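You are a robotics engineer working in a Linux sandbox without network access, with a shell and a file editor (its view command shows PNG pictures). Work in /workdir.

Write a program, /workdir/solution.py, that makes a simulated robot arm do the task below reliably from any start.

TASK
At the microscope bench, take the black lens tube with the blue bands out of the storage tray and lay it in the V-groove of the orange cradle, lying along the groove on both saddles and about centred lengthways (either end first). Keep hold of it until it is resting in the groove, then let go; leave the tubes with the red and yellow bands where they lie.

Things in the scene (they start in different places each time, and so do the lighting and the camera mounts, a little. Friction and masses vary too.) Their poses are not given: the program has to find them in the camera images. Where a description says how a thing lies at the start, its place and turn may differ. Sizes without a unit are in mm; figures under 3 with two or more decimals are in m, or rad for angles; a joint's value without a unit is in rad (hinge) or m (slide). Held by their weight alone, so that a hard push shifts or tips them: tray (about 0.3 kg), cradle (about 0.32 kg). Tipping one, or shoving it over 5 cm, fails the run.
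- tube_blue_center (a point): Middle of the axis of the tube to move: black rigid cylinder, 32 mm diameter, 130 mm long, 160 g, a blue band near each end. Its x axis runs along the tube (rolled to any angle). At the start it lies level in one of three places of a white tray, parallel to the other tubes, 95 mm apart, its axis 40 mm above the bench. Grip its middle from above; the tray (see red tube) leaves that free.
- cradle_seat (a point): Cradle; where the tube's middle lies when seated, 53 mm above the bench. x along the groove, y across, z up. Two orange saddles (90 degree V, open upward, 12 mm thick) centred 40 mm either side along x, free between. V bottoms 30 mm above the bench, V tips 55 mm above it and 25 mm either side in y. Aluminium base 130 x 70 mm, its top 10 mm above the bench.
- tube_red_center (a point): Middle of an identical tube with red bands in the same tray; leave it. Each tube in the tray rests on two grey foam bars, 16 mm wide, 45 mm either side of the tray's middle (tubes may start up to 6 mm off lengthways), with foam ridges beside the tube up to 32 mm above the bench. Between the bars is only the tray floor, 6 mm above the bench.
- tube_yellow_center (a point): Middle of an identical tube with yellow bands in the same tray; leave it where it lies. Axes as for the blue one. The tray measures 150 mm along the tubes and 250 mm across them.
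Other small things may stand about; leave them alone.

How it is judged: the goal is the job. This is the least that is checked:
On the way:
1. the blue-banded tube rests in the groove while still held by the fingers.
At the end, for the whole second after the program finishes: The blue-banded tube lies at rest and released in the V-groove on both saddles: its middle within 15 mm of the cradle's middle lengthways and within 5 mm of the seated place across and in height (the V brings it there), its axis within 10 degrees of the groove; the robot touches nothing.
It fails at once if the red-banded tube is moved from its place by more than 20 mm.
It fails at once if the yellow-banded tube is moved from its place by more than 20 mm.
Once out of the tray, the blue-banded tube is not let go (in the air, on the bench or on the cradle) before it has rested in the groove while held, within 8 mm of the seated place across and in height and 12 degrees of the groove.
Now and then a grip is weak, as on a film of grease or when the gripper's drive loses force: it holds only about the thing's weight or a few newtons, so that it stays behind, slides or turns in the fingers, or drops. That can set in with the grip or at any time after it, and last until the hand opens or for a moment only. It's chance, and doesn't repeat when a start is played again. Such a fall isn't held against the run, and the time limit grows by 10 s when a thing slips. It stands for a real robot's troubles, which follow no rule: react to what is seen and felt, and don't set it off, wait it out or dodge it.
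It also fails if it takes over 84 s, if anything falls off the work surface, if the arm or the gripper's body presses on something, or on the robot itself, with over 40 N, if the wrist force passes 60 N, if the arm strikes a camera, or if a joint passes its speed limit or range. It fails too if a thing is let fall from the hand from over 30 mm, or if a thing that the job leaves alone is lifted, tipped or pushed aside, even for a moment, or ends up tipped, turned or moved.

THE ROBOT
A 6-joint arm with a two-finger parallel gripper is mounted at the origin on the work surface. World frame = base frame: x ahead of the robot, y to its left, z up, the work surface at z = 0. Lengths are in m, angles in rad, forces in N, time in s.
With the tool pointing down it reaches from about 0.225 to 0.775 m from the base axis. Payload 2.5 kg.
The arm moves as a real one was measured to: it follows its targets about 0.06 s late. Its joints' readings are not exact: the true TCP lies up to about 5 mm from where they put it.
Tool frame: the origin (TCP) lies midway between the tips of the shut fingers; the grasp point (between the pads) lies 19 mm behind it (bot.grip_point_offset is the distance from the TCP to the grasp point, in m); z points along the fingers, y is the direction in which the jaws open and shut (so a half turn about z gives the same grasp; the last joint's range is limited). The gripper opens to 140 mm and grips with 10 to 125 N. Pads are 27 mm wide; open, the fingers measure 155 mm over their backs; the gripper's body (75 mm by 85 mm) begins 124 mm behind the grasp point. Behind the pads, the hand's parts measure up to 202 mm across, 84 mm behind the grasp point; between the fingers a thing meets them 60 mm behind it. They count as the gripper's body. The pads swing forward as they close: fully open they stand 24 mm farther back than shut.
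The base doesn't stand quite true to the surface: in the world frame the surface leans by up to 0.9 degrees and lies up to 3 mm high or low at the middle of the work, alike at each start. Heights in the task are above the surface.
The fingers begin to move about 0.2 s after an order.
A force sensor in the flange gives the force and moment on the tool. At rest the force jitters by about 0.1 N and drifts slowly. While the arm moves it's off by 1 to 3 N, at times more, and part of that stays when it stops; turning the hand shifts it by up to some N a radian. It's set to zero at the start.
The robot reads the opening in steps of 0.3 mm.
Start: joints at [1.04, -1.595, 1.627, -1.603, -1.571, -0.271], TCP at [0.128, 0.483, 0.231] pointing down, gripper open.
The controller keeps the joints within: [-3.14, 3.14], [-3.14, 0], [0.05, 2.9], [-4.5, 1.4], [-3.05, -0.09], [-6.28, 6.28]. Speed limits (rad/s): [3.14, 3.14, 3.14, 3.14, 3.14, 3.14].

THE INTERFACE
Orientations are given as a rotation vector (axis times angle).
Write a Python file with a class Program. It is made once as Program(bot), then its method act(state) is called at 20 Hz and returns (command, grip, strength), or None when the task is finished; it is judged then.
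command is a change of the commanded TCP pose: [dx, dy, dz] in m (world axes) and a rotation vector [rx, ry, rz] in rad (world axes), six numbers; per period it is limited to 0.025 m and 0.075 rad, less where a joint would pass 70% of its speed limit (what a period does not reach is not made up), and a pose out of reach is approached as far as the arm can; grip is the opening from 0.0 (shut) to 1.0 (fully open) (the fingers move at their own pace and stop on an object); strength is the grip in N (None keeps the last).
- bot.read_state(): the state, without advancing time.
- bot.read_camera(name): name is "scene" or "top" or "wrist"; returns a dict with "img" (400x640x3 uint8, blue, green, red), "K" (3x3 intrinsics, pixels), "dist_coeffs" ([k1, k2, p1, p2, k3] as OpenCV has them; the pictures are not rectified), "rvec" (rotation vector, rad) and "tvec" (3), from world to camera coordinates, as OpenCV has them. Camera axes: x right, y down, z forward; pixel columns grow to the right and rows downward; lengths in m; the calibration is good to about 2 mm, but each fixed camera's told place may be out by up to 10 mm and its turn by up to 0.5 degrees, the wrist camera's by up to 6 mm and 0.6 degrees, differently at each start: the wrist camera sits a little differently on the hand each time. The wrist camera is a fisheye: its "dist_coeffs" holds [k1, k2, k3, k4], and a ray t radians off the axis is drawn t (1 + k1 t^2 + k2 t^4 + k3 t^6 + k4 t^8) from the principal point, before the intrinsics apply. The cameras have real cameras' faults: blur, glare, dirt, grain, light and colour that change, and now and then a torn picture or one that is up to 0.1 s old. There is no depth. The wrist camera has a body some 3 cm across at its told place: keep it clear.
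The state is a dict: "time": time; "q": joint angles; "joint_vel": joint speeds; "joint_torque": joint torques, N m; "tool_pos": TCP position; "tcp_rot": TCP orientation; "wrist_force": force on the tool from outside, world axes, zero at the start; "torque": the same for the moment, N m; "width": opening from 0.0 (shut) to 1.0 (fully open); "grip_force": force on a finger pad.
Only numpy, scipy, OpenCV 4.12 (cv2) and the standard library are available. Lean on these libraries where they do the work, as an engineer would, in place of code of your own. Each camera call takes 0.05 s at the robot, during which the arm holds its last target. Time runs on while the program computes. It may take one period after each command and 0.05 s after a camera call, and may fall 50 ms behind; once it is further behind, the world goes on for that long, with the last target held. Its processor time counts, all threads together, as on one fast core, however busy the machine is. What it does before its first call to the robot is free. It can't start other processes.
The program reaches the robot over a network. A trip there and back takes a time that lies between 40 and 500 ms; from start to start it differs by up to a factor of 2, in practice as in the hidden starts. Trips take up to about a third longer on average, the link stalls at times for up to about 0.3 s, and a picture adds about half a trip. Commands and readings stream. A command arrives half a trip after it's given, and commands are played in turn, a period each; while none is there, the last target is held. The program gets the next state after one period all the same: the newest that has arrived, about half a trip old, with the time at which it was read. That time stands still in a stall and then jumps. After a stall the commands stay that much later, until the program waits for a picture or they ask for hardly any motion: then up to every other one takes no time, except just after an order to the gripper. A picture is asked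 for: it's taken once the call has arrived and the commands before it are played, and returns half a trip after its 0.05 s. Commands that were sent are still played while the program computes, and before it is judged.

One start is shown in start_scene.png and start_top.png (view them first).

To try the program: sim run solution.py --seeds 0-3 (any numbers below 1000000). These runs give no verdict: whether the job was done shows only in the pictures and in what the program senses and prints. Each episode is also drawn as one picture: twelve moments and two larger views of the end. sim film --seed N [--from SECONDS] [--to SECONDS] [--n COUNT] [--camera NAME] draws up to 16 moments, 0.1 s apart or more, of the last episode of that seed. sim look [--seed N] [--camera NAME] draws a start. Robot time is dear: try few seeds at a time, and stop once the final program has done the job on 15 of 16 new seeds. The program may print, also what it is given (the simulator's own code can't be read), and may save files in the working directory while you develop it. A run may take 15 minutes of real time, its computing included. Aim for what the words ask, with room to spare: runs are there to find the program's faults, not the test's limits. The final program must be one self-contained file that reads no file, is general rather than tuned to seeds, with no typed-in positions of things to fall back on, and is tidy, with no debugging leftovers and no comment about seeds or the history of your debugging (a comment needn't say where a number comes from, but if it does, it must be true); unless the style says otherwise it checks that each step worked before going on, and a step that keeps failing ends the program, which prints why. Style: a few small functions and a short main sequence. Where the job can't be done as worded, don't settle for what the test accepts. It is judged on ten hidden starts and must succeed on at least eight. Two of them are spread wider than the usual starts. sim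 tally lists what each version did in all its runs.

View /workdir/start_scene.png

View /workdir/start_top.png

```bash
cd /workdir; ls -la; sim --help; sim run --help; sim look --help; sim film --help; nproc; python3 -V
```

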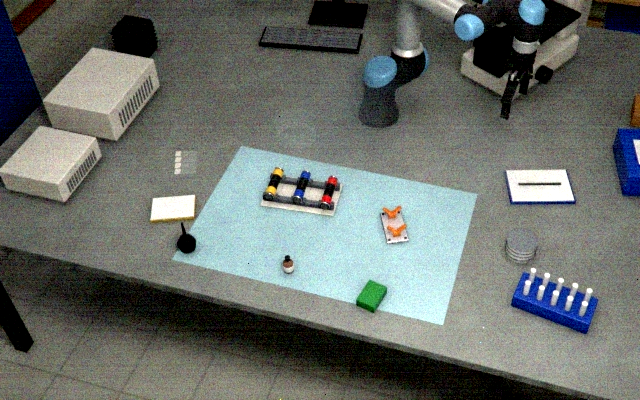

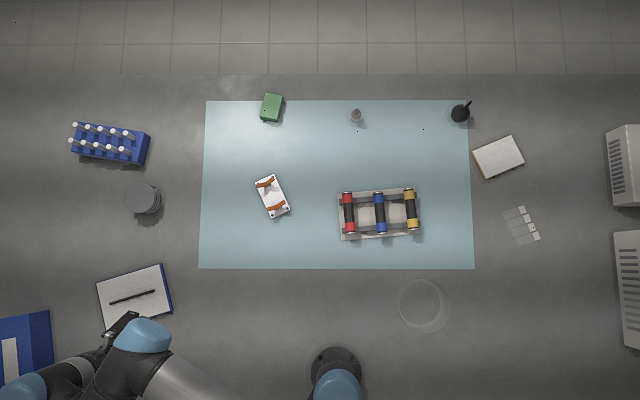

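```text
total 844
drwxr-xr-x  3 agent agent   4096 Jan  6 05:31 .
drwxr-xr-x 23 root  root    4096 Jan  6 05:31 ..
drwxr-xr-x  2 agent agent   4096 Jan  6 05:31 pics
-rw-r--r--  1 agent agent 530915 Jan  1  1970 start_scene.png
-rw-r--r--  1 agent agent 319057 Jan  1  1970 start_top.png
usage: sim [-h] {run,look,film,tally} ...

positional arguments:
  {run,look,film,tally}

options:
  -h, --help            show this help message and exit
usage: sim run [-h] [--seeds SEEDS] [--film] program

positional arguments:
  program

options:
  -h, --help     show this help message and exit
  --seeds SEEDS
  --film
usage: sim look [-h] [--seed SEED] [--camera CAMERA]

options:
  -h, --help       show this help message and exit
  --seed SEED
  --camera CAMERA
usage: sim film [-h] [--seed SEED] [--from START] [--to STOP] [--n N]
                [--camera CAMERA]

options:
  -h, --help       show this help message and exit
  --seed SEED
  --from START
  --to STOP
  --n N
  --camera CAMERA
4
Python 3.13.15
```

```bash
cd /workdir; for s in 1 2 3 4 5 6; do sim look --seed $s --camera top; done; sim look --seed 1 --camera wrist; sim look --seed 1; ls -la pics; sim tally; python3 -c "import cv2,scipy,numpy;print(cv2.__version__,scipy.__version__,numpy.__version__)"
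```

```text
picture: /workdir/pics/look_1.png
picture: /workdir/pics/look_2.png
picture: /workdir/pics/look_3.png
picture: /workdir/pics/look_4.png
picture: /workdir/pics/look_5.png
picture: /workdir/pics/look_6.png
picture: /workdir/pics/look_7.png
picture: /workdir/pics/look_8.png
total 2824
drwxr-xr-x 2 agent agent   4096 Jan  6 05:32 .
drwxr-xr-x 3 agent agent   4096 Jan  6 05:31 ..
-rw-r--r-- 1 agent agent 317356 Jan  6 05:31 look_1.png
-rw-r--r-- 1 agent agent 470381 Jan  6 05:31 look_2.png
-rw-r--r-- 1 agent agent 339515 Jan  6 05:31 look_3.png
-rw-r--r-- 1 agent agent 306957 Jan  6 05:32 look_4.png
-rw-r--r-- 1 agent agent 306752 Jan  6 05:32 look_5.png
-rw-r--r-- 1 agent agent 487273 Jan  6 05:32 look_6.png
-rw-r--r-- 1 agent agent 337247 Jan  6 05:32 look_7.png
-rw-r--r-- 1 agent agent 311072 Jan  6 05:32 look_8.png
no runs yet
4.12.0 1.16.1 2.3.5
```

```bash
cd /workdir; cat > mont.py <<'E'
import sys,cv2,numpy as np
out,cols,*fs=sys.argv[1:]
cols=int(cols)
im=[cv2.imread(f) for f in fs]
while len(im)%cols: im.append(np.zeros_like(im[0]))
cv2.imwrite(out,np.vstack([np.hstack(im[i:i+cols]) for i in range(0,len(im),cols)]))
E
python3 mont.py m.png 2 pics/look_[1-8].png
```

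View /workdir/m.png

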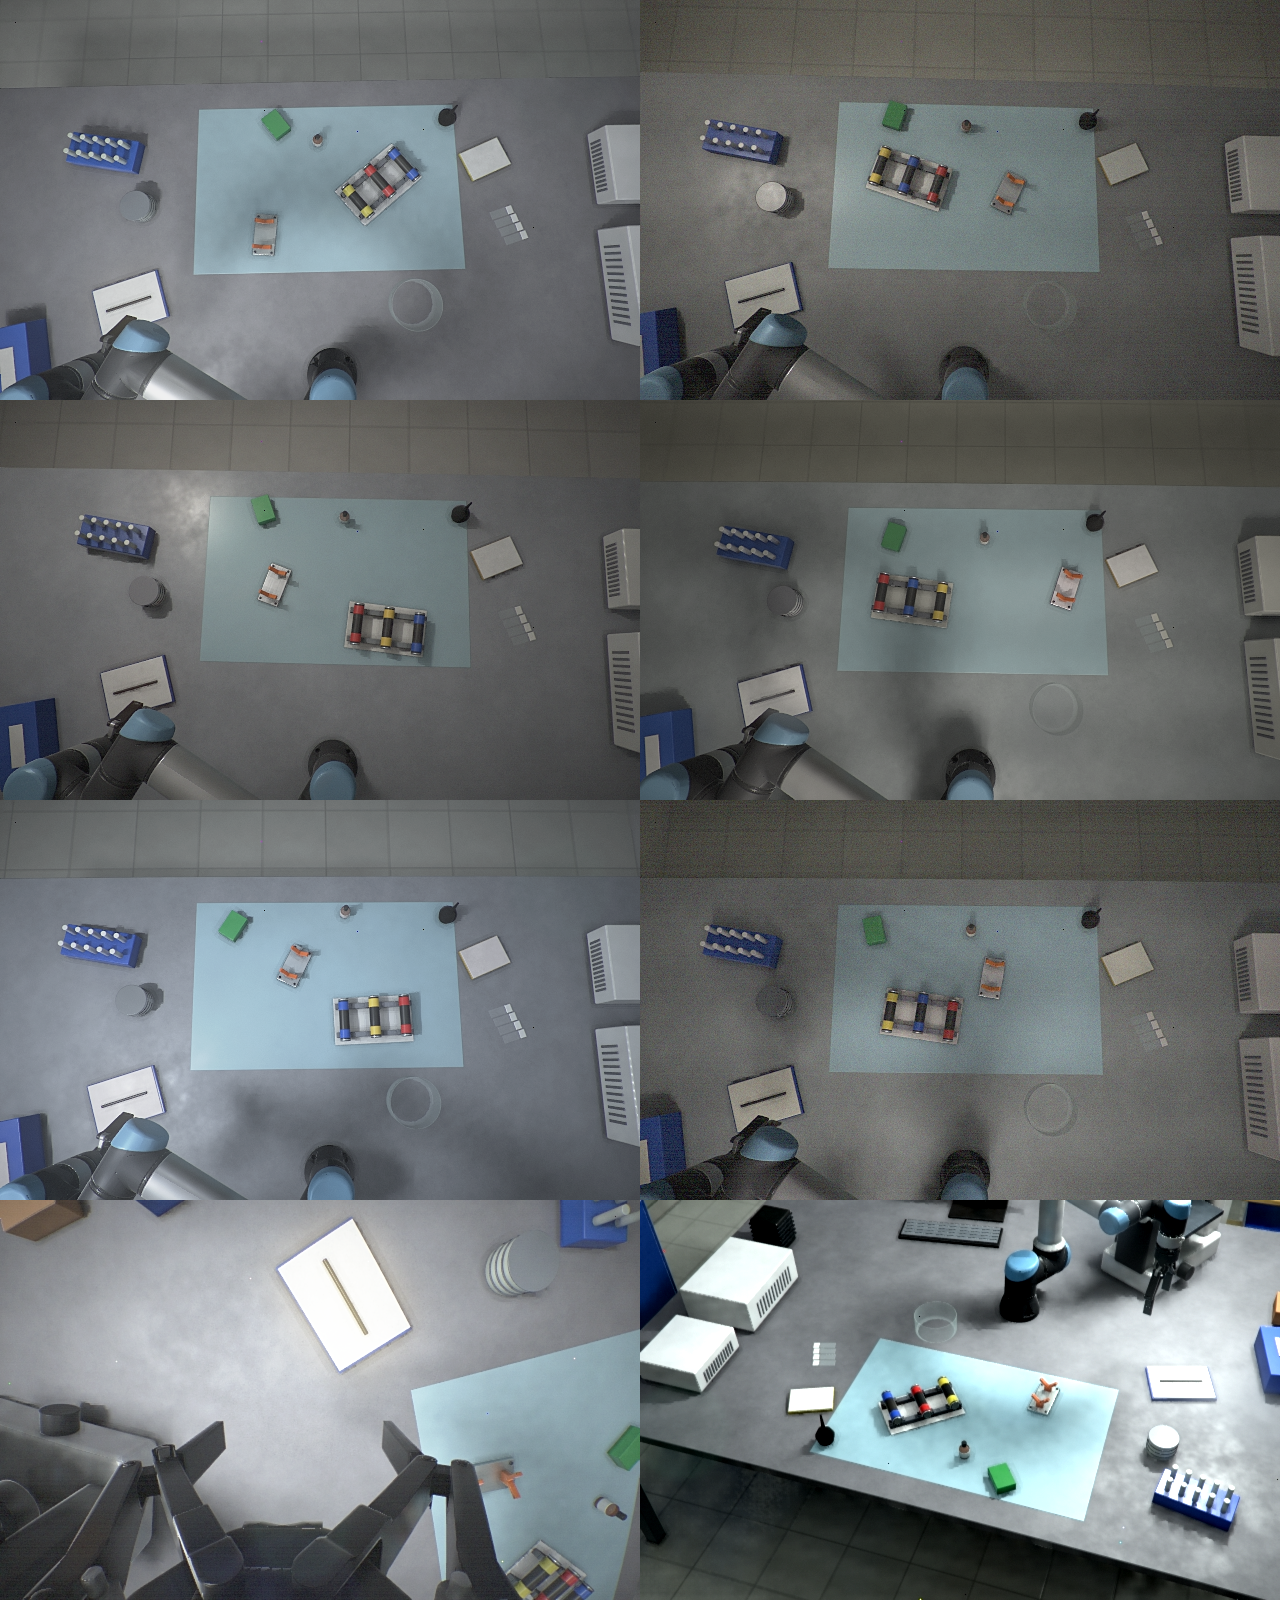

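```bash
cd /workdir; cat > z.py <<'E'
import cv2,numpy as np
ims=[cv2.resize(cv2.imread(f'pics/look_{i}.png')[90:280,190:480],None,fx=3,fy=3,interpolation=cv2.INTER_CUBIC) for i in range(1,7)]
cv2.imwrite('m.png',np.vstack([np.hstack(ims[i:i+2]) for i in (0,2,4)]))
E
python3 z.py
mkdir -p d; cat > probe.py <<'E'
import numpy as np,pickle,time
class Program:
    def __init__(s,bot):
        s.bot=bot; s.n=0
        print(bot.grip_point_offset,[a for a in dir(bot) if not a.startswith('_')])
        st=bot.read_state(); print(st)
        d={}
        for c in ('top','scene','wrist'):
            d[c]=bot.read_camera(c); print(c,{k:v for k,v in d[c].items() if k!='img'}, bot.read_state()['time'])
        d['st']=st
        pickle.dump(d,open('d/probe.pkl','wb'))
    def act(s,st):
        s.n+=1
        print(s.n,st['time'],st['tool_pos'].round(4) if hasattr(st['tool_pos'],'round') else st['tool_pos'],st['width'],np.round(st['wrist_force'],2))
        if s.n>50: return None
        return [0,0,0.01 if 5<s.n<11 else 0,0,0,0],(0.0 if s.n>15 else 1.0),40
E
sim run probe.py --seeds 1
```

View /workdir/m.png

```text
seed 1: ran (5.94 s)
  peaks (forces smoothed over 0.04 s; joint_speed as a share of its limit): {'wrist_N': 3.06, 'joint_speed': 0.17}
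  printed:
    0.0188 ['MotionError', 'grip_point_offset', 'read_camera', 'read_state']
    {'time': 0.0, 'q': array([ 1.039704, -1.5945  ,  1.6272  , -1.6035  , -1.5708  , -0.271296]), 'joint_vel': array([-0.00057027,  0.00087243, -0.00310278, -0.00052754,  0.00409296,
            0.00313763]), 'joint_torque': array([ -0.27841556, -22.62682523, -23.66618409,  -2.67472492,
             0.03198568,   0.04428018]), 'tool_pos': array([0.12843767, 0.48323102, 0.23119886]), 'tcp_rot': array([2.49047476e+00, 1.91497444e+00, 7.51187808e-06]), 'wrist_force': array([0., 0., 0.]), 'torque': array([0.00924432, 0.00616253, 0.00348336]), 'grip_force': 0.0, 'width': 1.0001}
    top {'K': array([[385.01666667,   0.        , 322.54444444],
           [  0.        , 385.13333333, 201.27222222],
           [  0.        ,   0.        ,   1.        ]]), 'dist_coeffs': array([ 5.900e-03, -4.444e-02, -1.500e-04, -7.000e-05,  3.001e-02]), 'rvec': array([ 2.1161826 , -2.16081438,  0.14799282]), 'tvec': array([0.04121264, 0.51486466, 1.1683301 ])} 0.45
    scene {'K': array([[760.6,   0. , 347.9],
           [  0. , 760.6, 188.9],
           [  0. ,   0. ,   1. ]]), 'dist_coeffs': array([0.0874, 0.    , 0.    , 0.    , 0.    ]), 'rvec': array([ 1.49586293,  2.05014349, -0.83210953]), 'tvec': array([ 0.11320372, -0.30687287,  2.83448425])} 1.0917
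    wrist {'K': array([[237.05,   0.  , 319.5 ],
           [  0.  , 237.6 , 199.5 ],
           [  0.  ,   0.  ,   1.  ]]), 'dist_coeffs': array([0.3497, 0.0012, 0.    , 0.    ]), 'rvec': array([-2.89202273,  0.37641264,  0.04264203]), 'tvec': array([-0.0105914 ,  0.45727373,  0.57282055])} 1.7333
    1 1.7333 [0.1284 0.4832 0.2312] 1.0001 [0.17 0.23 0.24]
    2 1.7833 [0.1284 0.4832 0.2312] 1.0001 [-0.   -0.   -0.04]
    3 1.8417 [0.1284 0.4832 0.2312] 1.0001 [-0.02  0.08  0.12]
    4 1.8833 [0.1284 0.4832 0.2312] 1.0001 [-0.27  0.06  0.18]
    5 1.9417 [0.1284 0.4832 0.2312] 1.0001 [ 0.17 -0.04  0.16]
    6 1.9833 [0.1284 0.4832 0.2312] 1.0001 [-0.02  0.03  0.14]
    7 2.0333 [0.1284 0.4832 0.2312] 1.0001 [0.15 0.03 0.19]
    8 2.0833 [0.1284 0.4832 0.2312] 1.0001 [0.08 0.22 0.15]
    9 2.1333 [0.1284 0.4832 0.2312] 1.0001 [-0.12  0.08  0.3 ]
    10 2.1833 [0.1284 0.4832 0.2312] 1.0001 [-0.15  0.21 -0.13]
    11 2.2417 [0.1284 0.4832 0.2312] 1.0001 [ 0.07 -0.14  0.33]
    12 2.2833 [0.1284 0.4832 0.2312] 1.0001 [0.2  0.08 0.07]
    13 2.3333 [0.1284 0.4832 0.2312] 1.0001 [-0.12 -0.06  0.2 ]
    14 2.3833 [0.1284 0.4832 0.2312] 1.0001 [ 0.14 -0.09 -0.02]
    15 2.4333 [0.1282 0.4829 0.2324] 1.0001 [-0.82 -0.48 -4.63]
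    16 2.4833 [0.1282 0.4827 0.2395] 1.0001 [ 0.82  0.74 -2.18]
    17 2.525 [0.1283 0.483  0.2478] 1.0001 [-0.34  1.64  0.92]
    18 2.5833 [0.1285 0.4833 0.2593] 1.0001 [ 0.68  1.82 -0.04]
    19 2.6333 [0.1284 0.4832 0.2684] 1.0001 [0.17 0.81 0.17]
    20 2.6917 [0.1286 0.4835 0.2787] 1.0001 [0.47 0.27 5.08]
    21 2.7333 [0.1287 0.4837 0.2815] 1.0001 [-0.59  0.76  1.4 ]
    22 2.7917 [0.1286 0.4834 0.2816] 1.0001 [-0.16  1.06 -0.62]
    23 2.8333 [0.1285 0.4833 0.2814] 1.0001 [ 0.02  1.25 -0.84]
    24 2.8917 [0.1285 0.4832 0.2812] 1.0001 [-0.24  0.78 -0.35]
    25 2.9333 [0.1284 0.4832 0.2812] 1.0001 [-0.48  0.79 -0.36]
    26 2.9833 [0.1284 0.4832 0.2812] 1.0001 [-0.46  1.01 -0.55]
    27 3.0417 [0.1284 0.4832 0.2812] 1.0001 [-0.39  0.82 -0.73]
    28 3.0833 [0.1284 0.4832 0.2812] 1.0001 [-0.02  0.69 -0.5 ]
    29 3.1333 [0.1284 0.4832 0.2812] 0.943342857142857 [-0.59  0.92 -0.38]
    30 3.1917 [0.1284 0.4832 0.2812] 0.8396142857142856 [-0.15  0.84 -0.96]
    31 3.2333 [0.1284 0.4832 0.2812] 0.765242857142857 [-0.02  0.98 -0.82]
    32 3.2917 [0.1284 0.4832 0.2812] 0.6615142857142856 [ 0.11  1.24 -0.83]
    33 3.3417 [0.1284 0.4832 0.2812] 0.573442857142857 [-0.15  1.18 -0.76]
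    34 3.3917 [0.1284 0.4832 0.2812] 0.4834142857142857 [-0.28  0.96 -0.66]
    35 3.4333 [0.1284 0.4832 0.2812] 0.4090428571428571 [-0.48  0.91 -0.57]
    36 3.4833 [0.1284 0.4832 0.2812] 0.3190142857142857 [-0.13  1.08 -0.49]
    37 3.5333 [0.1284 0.4832 0.2812] 0.23094285714285712 [-0.32  0.95 -0.4 ]
    38 3.5917 [0.1284 0.4832 0.2812] 0.12525714285714284 [-0.18  1.04 -0.58]
    39 3.6333 [0.1284 0.4832 0.2812] 0.050885714285714284 [-0.09  0.98 -0.34]
    40 3.6833 [0.1284 0.4832 0.2812] 0.001957142857142857 [-0.03  0.93 -0.39]
    41 3.7333 [0.1284 0.4832 0.2812] 0.0 [-0.44  0.8  -0.47]
    42 3.7833 [0.1284 0.4832 0.2812] 0.0 [-0.37  0.87 -0.48]
    43 3.8333 [0.1284 0.4832 0.2812] 0.0 [-0.25  0.92 -0.54]
    44 3.8833 [0.1284 0.4832 0.2812] 0.0 [ 0.13  0.94 -0.47]
    45 3.9333 [0.1284 0.4832 0.2812] 0.0 [-0.43  1.06 -0.31]
    46 3.9833 [0.1284 0.4832 0.2812] 0.0 [-0.16  1.21 -0.41]
    47 4.0417 [0.1284 0.4832 0.2812] 0.0 [-0.41  1.12 -0.42]
    48 4.0833 [0.1284 0.4832 0.2812] 0.0 [-0.26  0.89 -0.29]
    49 4.1417 [0.1284 0.4832 0.2812] 0.0 [-0.29  1.2  -0.51]
    50 4.1917 [0.1284 0.4832 0.2812] 0.0 [-0.4   0.94 -0.47]
    51 4.2333 [0.1284 0.4832 0.2812] 0.0 [-0.21  0.63 -0.25]
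seed 1 drawn, picture: /workdir/pics/film_1_1.png
1 run
```

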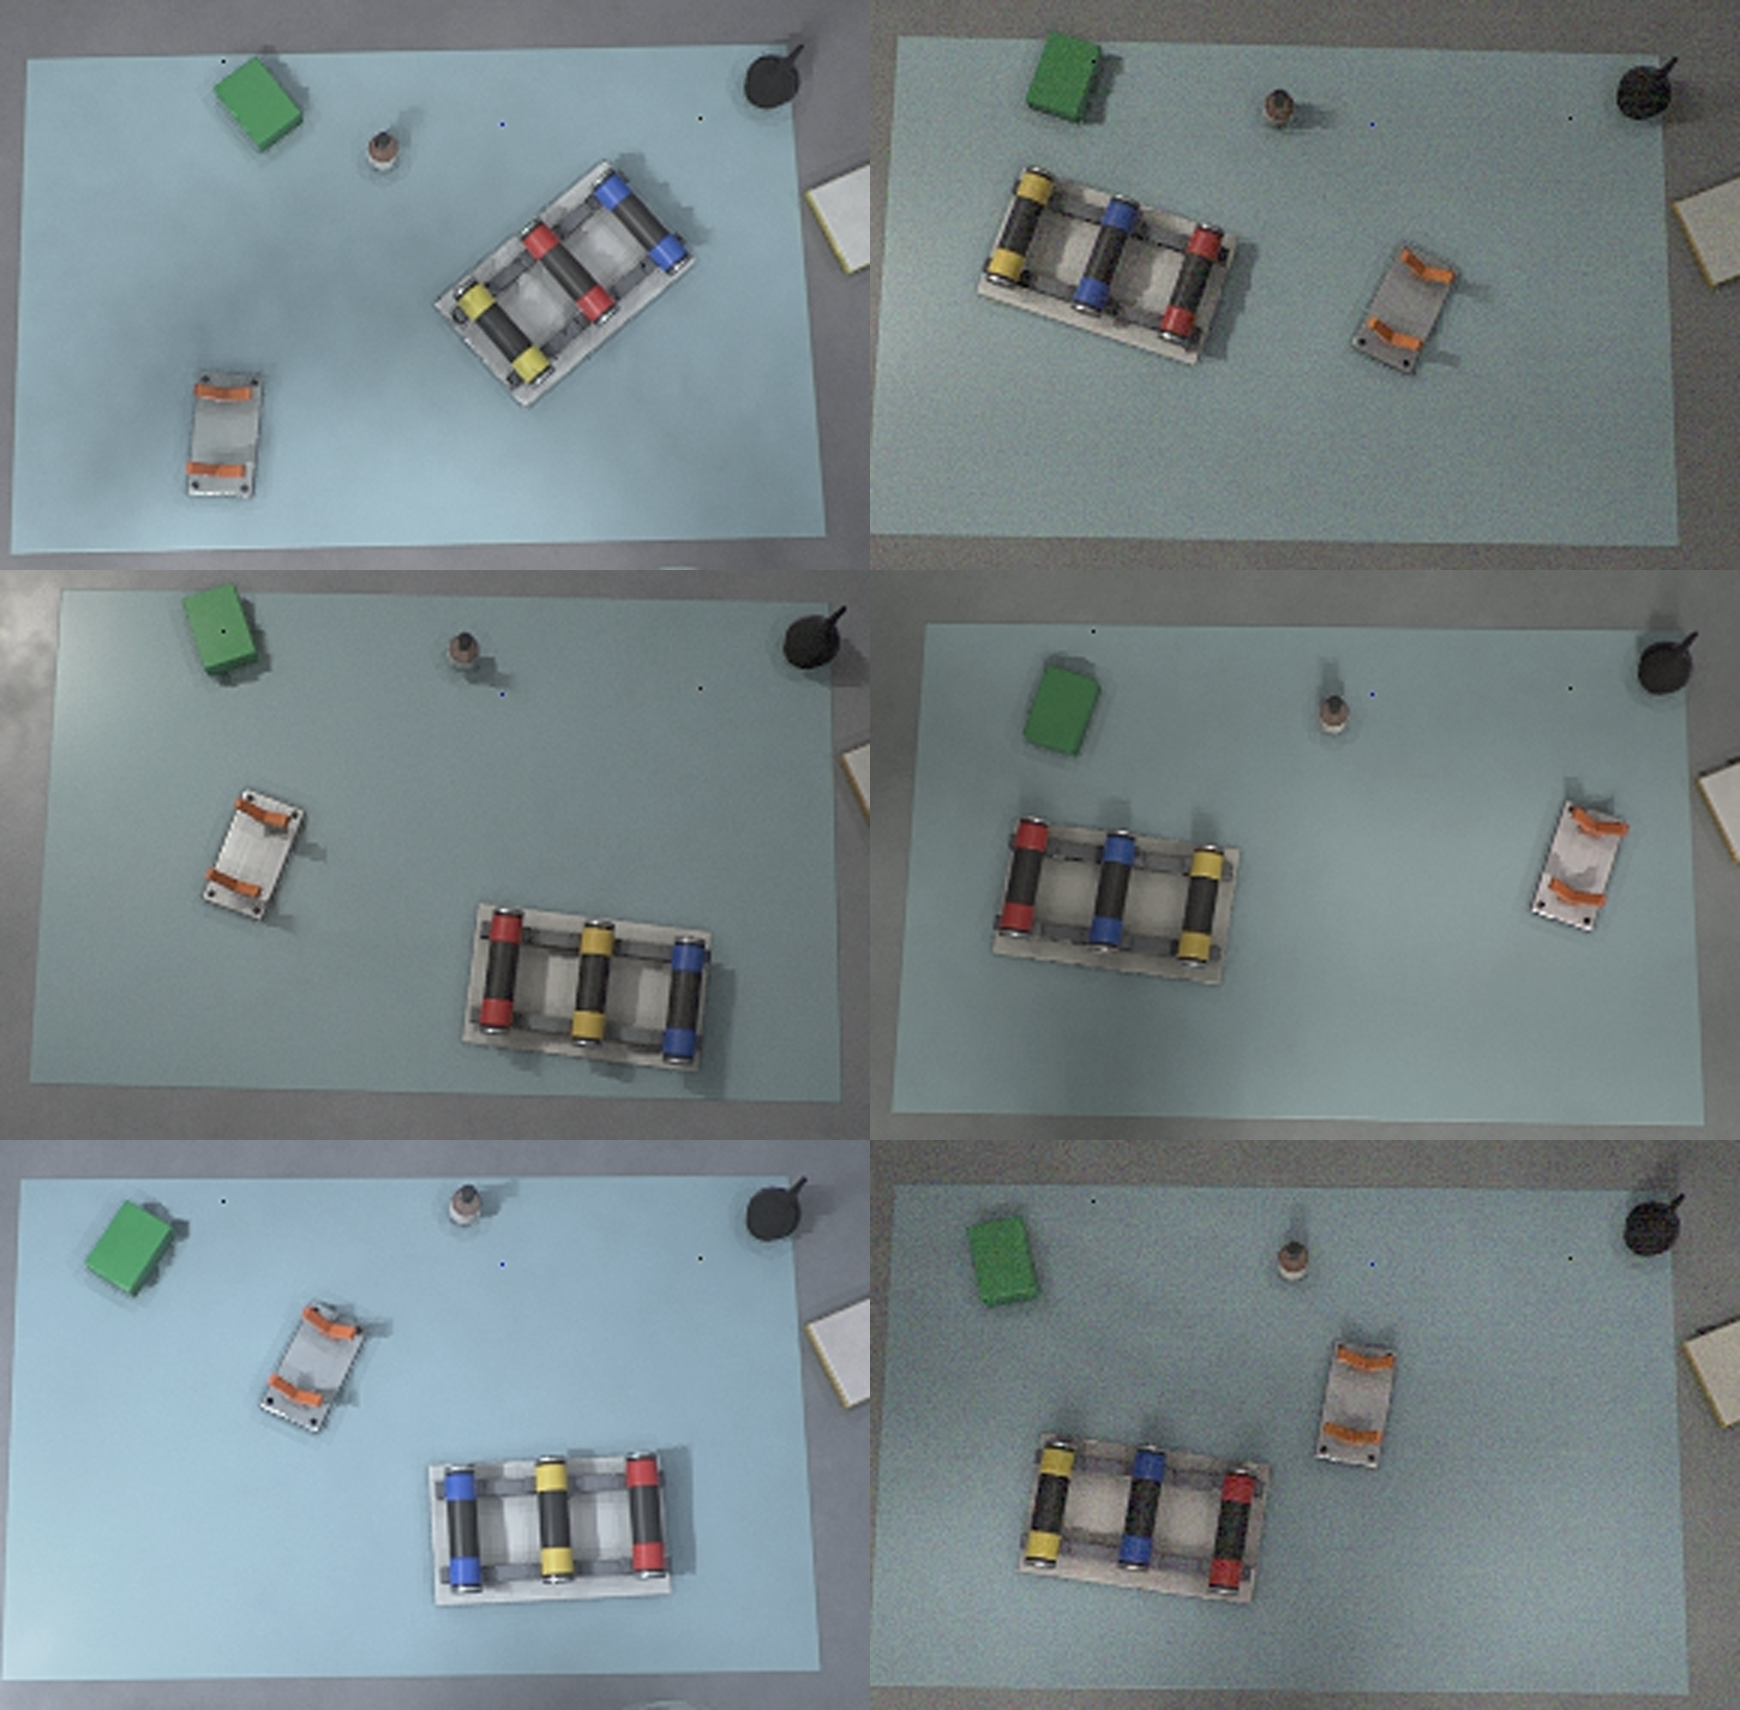

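```bash
cd /workdir; cat > z.py <<'E'
import cv2,numpy as np,pickle
from scipy.spatial.transform import Rotation as R
np.set_printoptions(precision=4,suppress=True)
d=pickle.load(open('d/probe.pkl','rb'))
st=d['st'];Rt=R.from_rotvec(st['tcp_rot']).as_matrix()
print(Rt)
for c in('top','scene','wrist'):
    Rc=R.from_rotvec(d[c]['rvec']).as_matrix();C=-Rc.T@d[c]['tvec'];print(c,C,Rc[2])
print(Rt.T@(C-st['tool_pos']));print(Rt.T@Rc.T)
for i in range(1,7):
    im=cv2.GaussianBlur(cv2.imread(f'pics/look_{i}.png'),(0,0),0.8).astype(float)+8
    b,g,r=np.log(im).transpose(2,0,1)
    blue=b-np.maximum(g,r); org=r-np.maximum(b,g)
    hsv=cv2.cvtColor((im-8).astype(np.uint8),cv2.COLOR_BGR2HSV)
    for nm,m in(('b',blue>.3),('o',(r-b>.45))):
        n,l,s,c=cv2.connectedComponentsWithStats(m.astype(np.uint8))
        for k in range(1,n):
            if s[k,4]>12 and 190<c[k,0]<480 and 90<c[k,1]<280: print(i,nm,c[k].round(),s[k,4],np.median(hsv[l==k],0),np.median(im[l==k],0)-8)
E
python3 z.py
```

```text
[[ 0.2569  0.9664  0.    ]
 [ 0.9664 -0.2569  0.    ]
 [ 0.      0.     -1.    ]]
top [0.3359 0.0188 1.2323] [ 0.1489  0.0096 -0.9888]
scene [2.1622 0.5224 1.7869] [-0.6782 -0.1982 -0.7076]
wrist [0.1572 0.5525 0.4554] [-0.0574 -0.2174 -0.9744]
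[ 0.0743  0.01   -0.2242]
[[ 0.001  -0.9744 -0.2248]
 [ 1.      0.0009  0.0004]
 [-0.0001 -0.2248  0.9744]]
1 b [394. 154.] 87 [112. 131. 160.] [160. 100.  77.]
1 b [412. 174.] 90 [112.  131.5 161.5] [161.5  97.5  75. ]
1 o [370. 170.] 70 [  0. 124. 160.] [ 81.5  81.  160. ]
1 o [388. 190.] 73 [  0. 120. 157.] [ 81.  80. 157.]
1 o [348. 190.] 59 [ 29. 111. 173.] [ 95. 170. 173.]
1 o [366. 210.] 62 [ 29.  108.  178.5] [102.  176.  178.5]
1 o [264. 221.] 51 [  9. 122. 149.] [ 77.  99. 149.]
1 o [262. 246.] 57 [  9. 118. 157.] [ 83. 108. 157.]
2 b [273. 162.] 71 [112. 118. 113.] [113.  69.  55.]
2 b [264. 187.] 72 [113. 121. 116.] [116.   72.5  59.5]
2 o [245. 152.] 81 [ 22. 127. 141.] [ 69. 122. 141.]
2 o [301. 171.] 82 [  2.  131.  119.5] [ 55.5  57.5 119.5]
2 o [235. 177.] 85 [ 23. 129. 155.] [ 75. 134. 155.]
2 o [375. 180.] 81 [ 11. 142. 124.] [ 60.  85. 124.]
2 o [292. 196.] 82 [  1.  128.5 120.5] [ 55.5  58.  120.5]
2 o [365. 202.] 76 [ 11.  140.5 133. ] [ 62.  92. 133.]
3 b [419. 219.] 78 [112.  123.  107.5] [107.5  67.   54. ]
3 b [416. 247.] 85 [112. 123. 101.] [101.  64.  51.]
3 o [277. 171.] 57 [ 10. 132. 130.] [ 69.  87. 130.]
3 o [268. 194.] 53 [ 10. 137. 128.] [ 65.  89. 128.]
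3 o [358. 209.] 85 [  0. 136. 123.] [ 58.  59. 123.]
3 o [388. 213.] 89 [ 22. 128. 140.] [ 71. 121. 140.]
3 o [355. 237.] 91 [  1. 141. 121.] [ 56.  57. 121.]
3 o [386. 241.] 86 [ 22.  131.  139.5] [ 70.5 119.5 139.5]
4 b [273. 183.] 74 [111.  129.  105.5] [105.5  65.   50. ]
4 b [268. 210.] 70 [111.  131.5  95.5] [95.5 60.  45. ]
4 o [432. 174.] 84 [  9.  136.  140.5] [ 64.   88.  140.5]
4 o [244. 179.] 82 [  1.  146.5 111.5] [ 48.   49.5 111.5]
4 o [302. 188.] 79 [ 23. 132. 148.] [ 70. 130. 148.]
4 o [425. 198.] 79 [  9. 141. 144.] [ 65.  89. 144.]
4 o [239. 205.] 80 [  1. 147. 109.] [ 46.  48. 109.]
4 o [298. 215.] 83 [ 23. 131. 127.] [ 61. 113. 127.]
5 b [343. 205.] 88 [112. 142. 175.] [175.  106.5  81. ]
5 b [345. 233.] 91 [112. 137. 178.] [178. 108.  82.]
5 o [300. 152.] 56 [  8. 128. 169.] [ 88. 112. 169.]
5 o [289. 174.] 53 [  8. 129. 170.] [ 87. 112. 170.]
5 o [403. 201.] 74 [179.  132.5 164. ] [ 84.  80. 164.]
5 o [373. 202.] 63 [ 26. 110. 206.] [116. 192. 206.]
5 o [406. 228.] 76 [179.  129.  167.5] [ 88.   83.5 167.5]
5 o [375. 230.] 63 [ 25. 107. 202.] [114. 189. 202.]
6 b [282. 198.] 82 [113.  132.   96.5] [96.5 58.5 46. ]
6 b [278. 226.] 88 [113.  130.5 109.5] [109.5  66.   54. ]
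6 o [354. 163.] 77 [ 11. 141. 133.] [ 58.  83. 133.]
6 o [351. 188.] 73 [ 12. 143. 125.] [ 52.  80. 125.]
6 o [252. 197.] 85 [ 24. 133. 140.] [ 66. 124. 140.]
6 o [312. 206.] 83 [  6. 149. 112.] [ 48.  47. 112.]
6 o [247. 225.] 85 [ 24. 134. 166.] [ 78. 148. 166.]
6 o [308. 233.] 87 [  2. 145. 114.] [ 50.  51. 114.]
```

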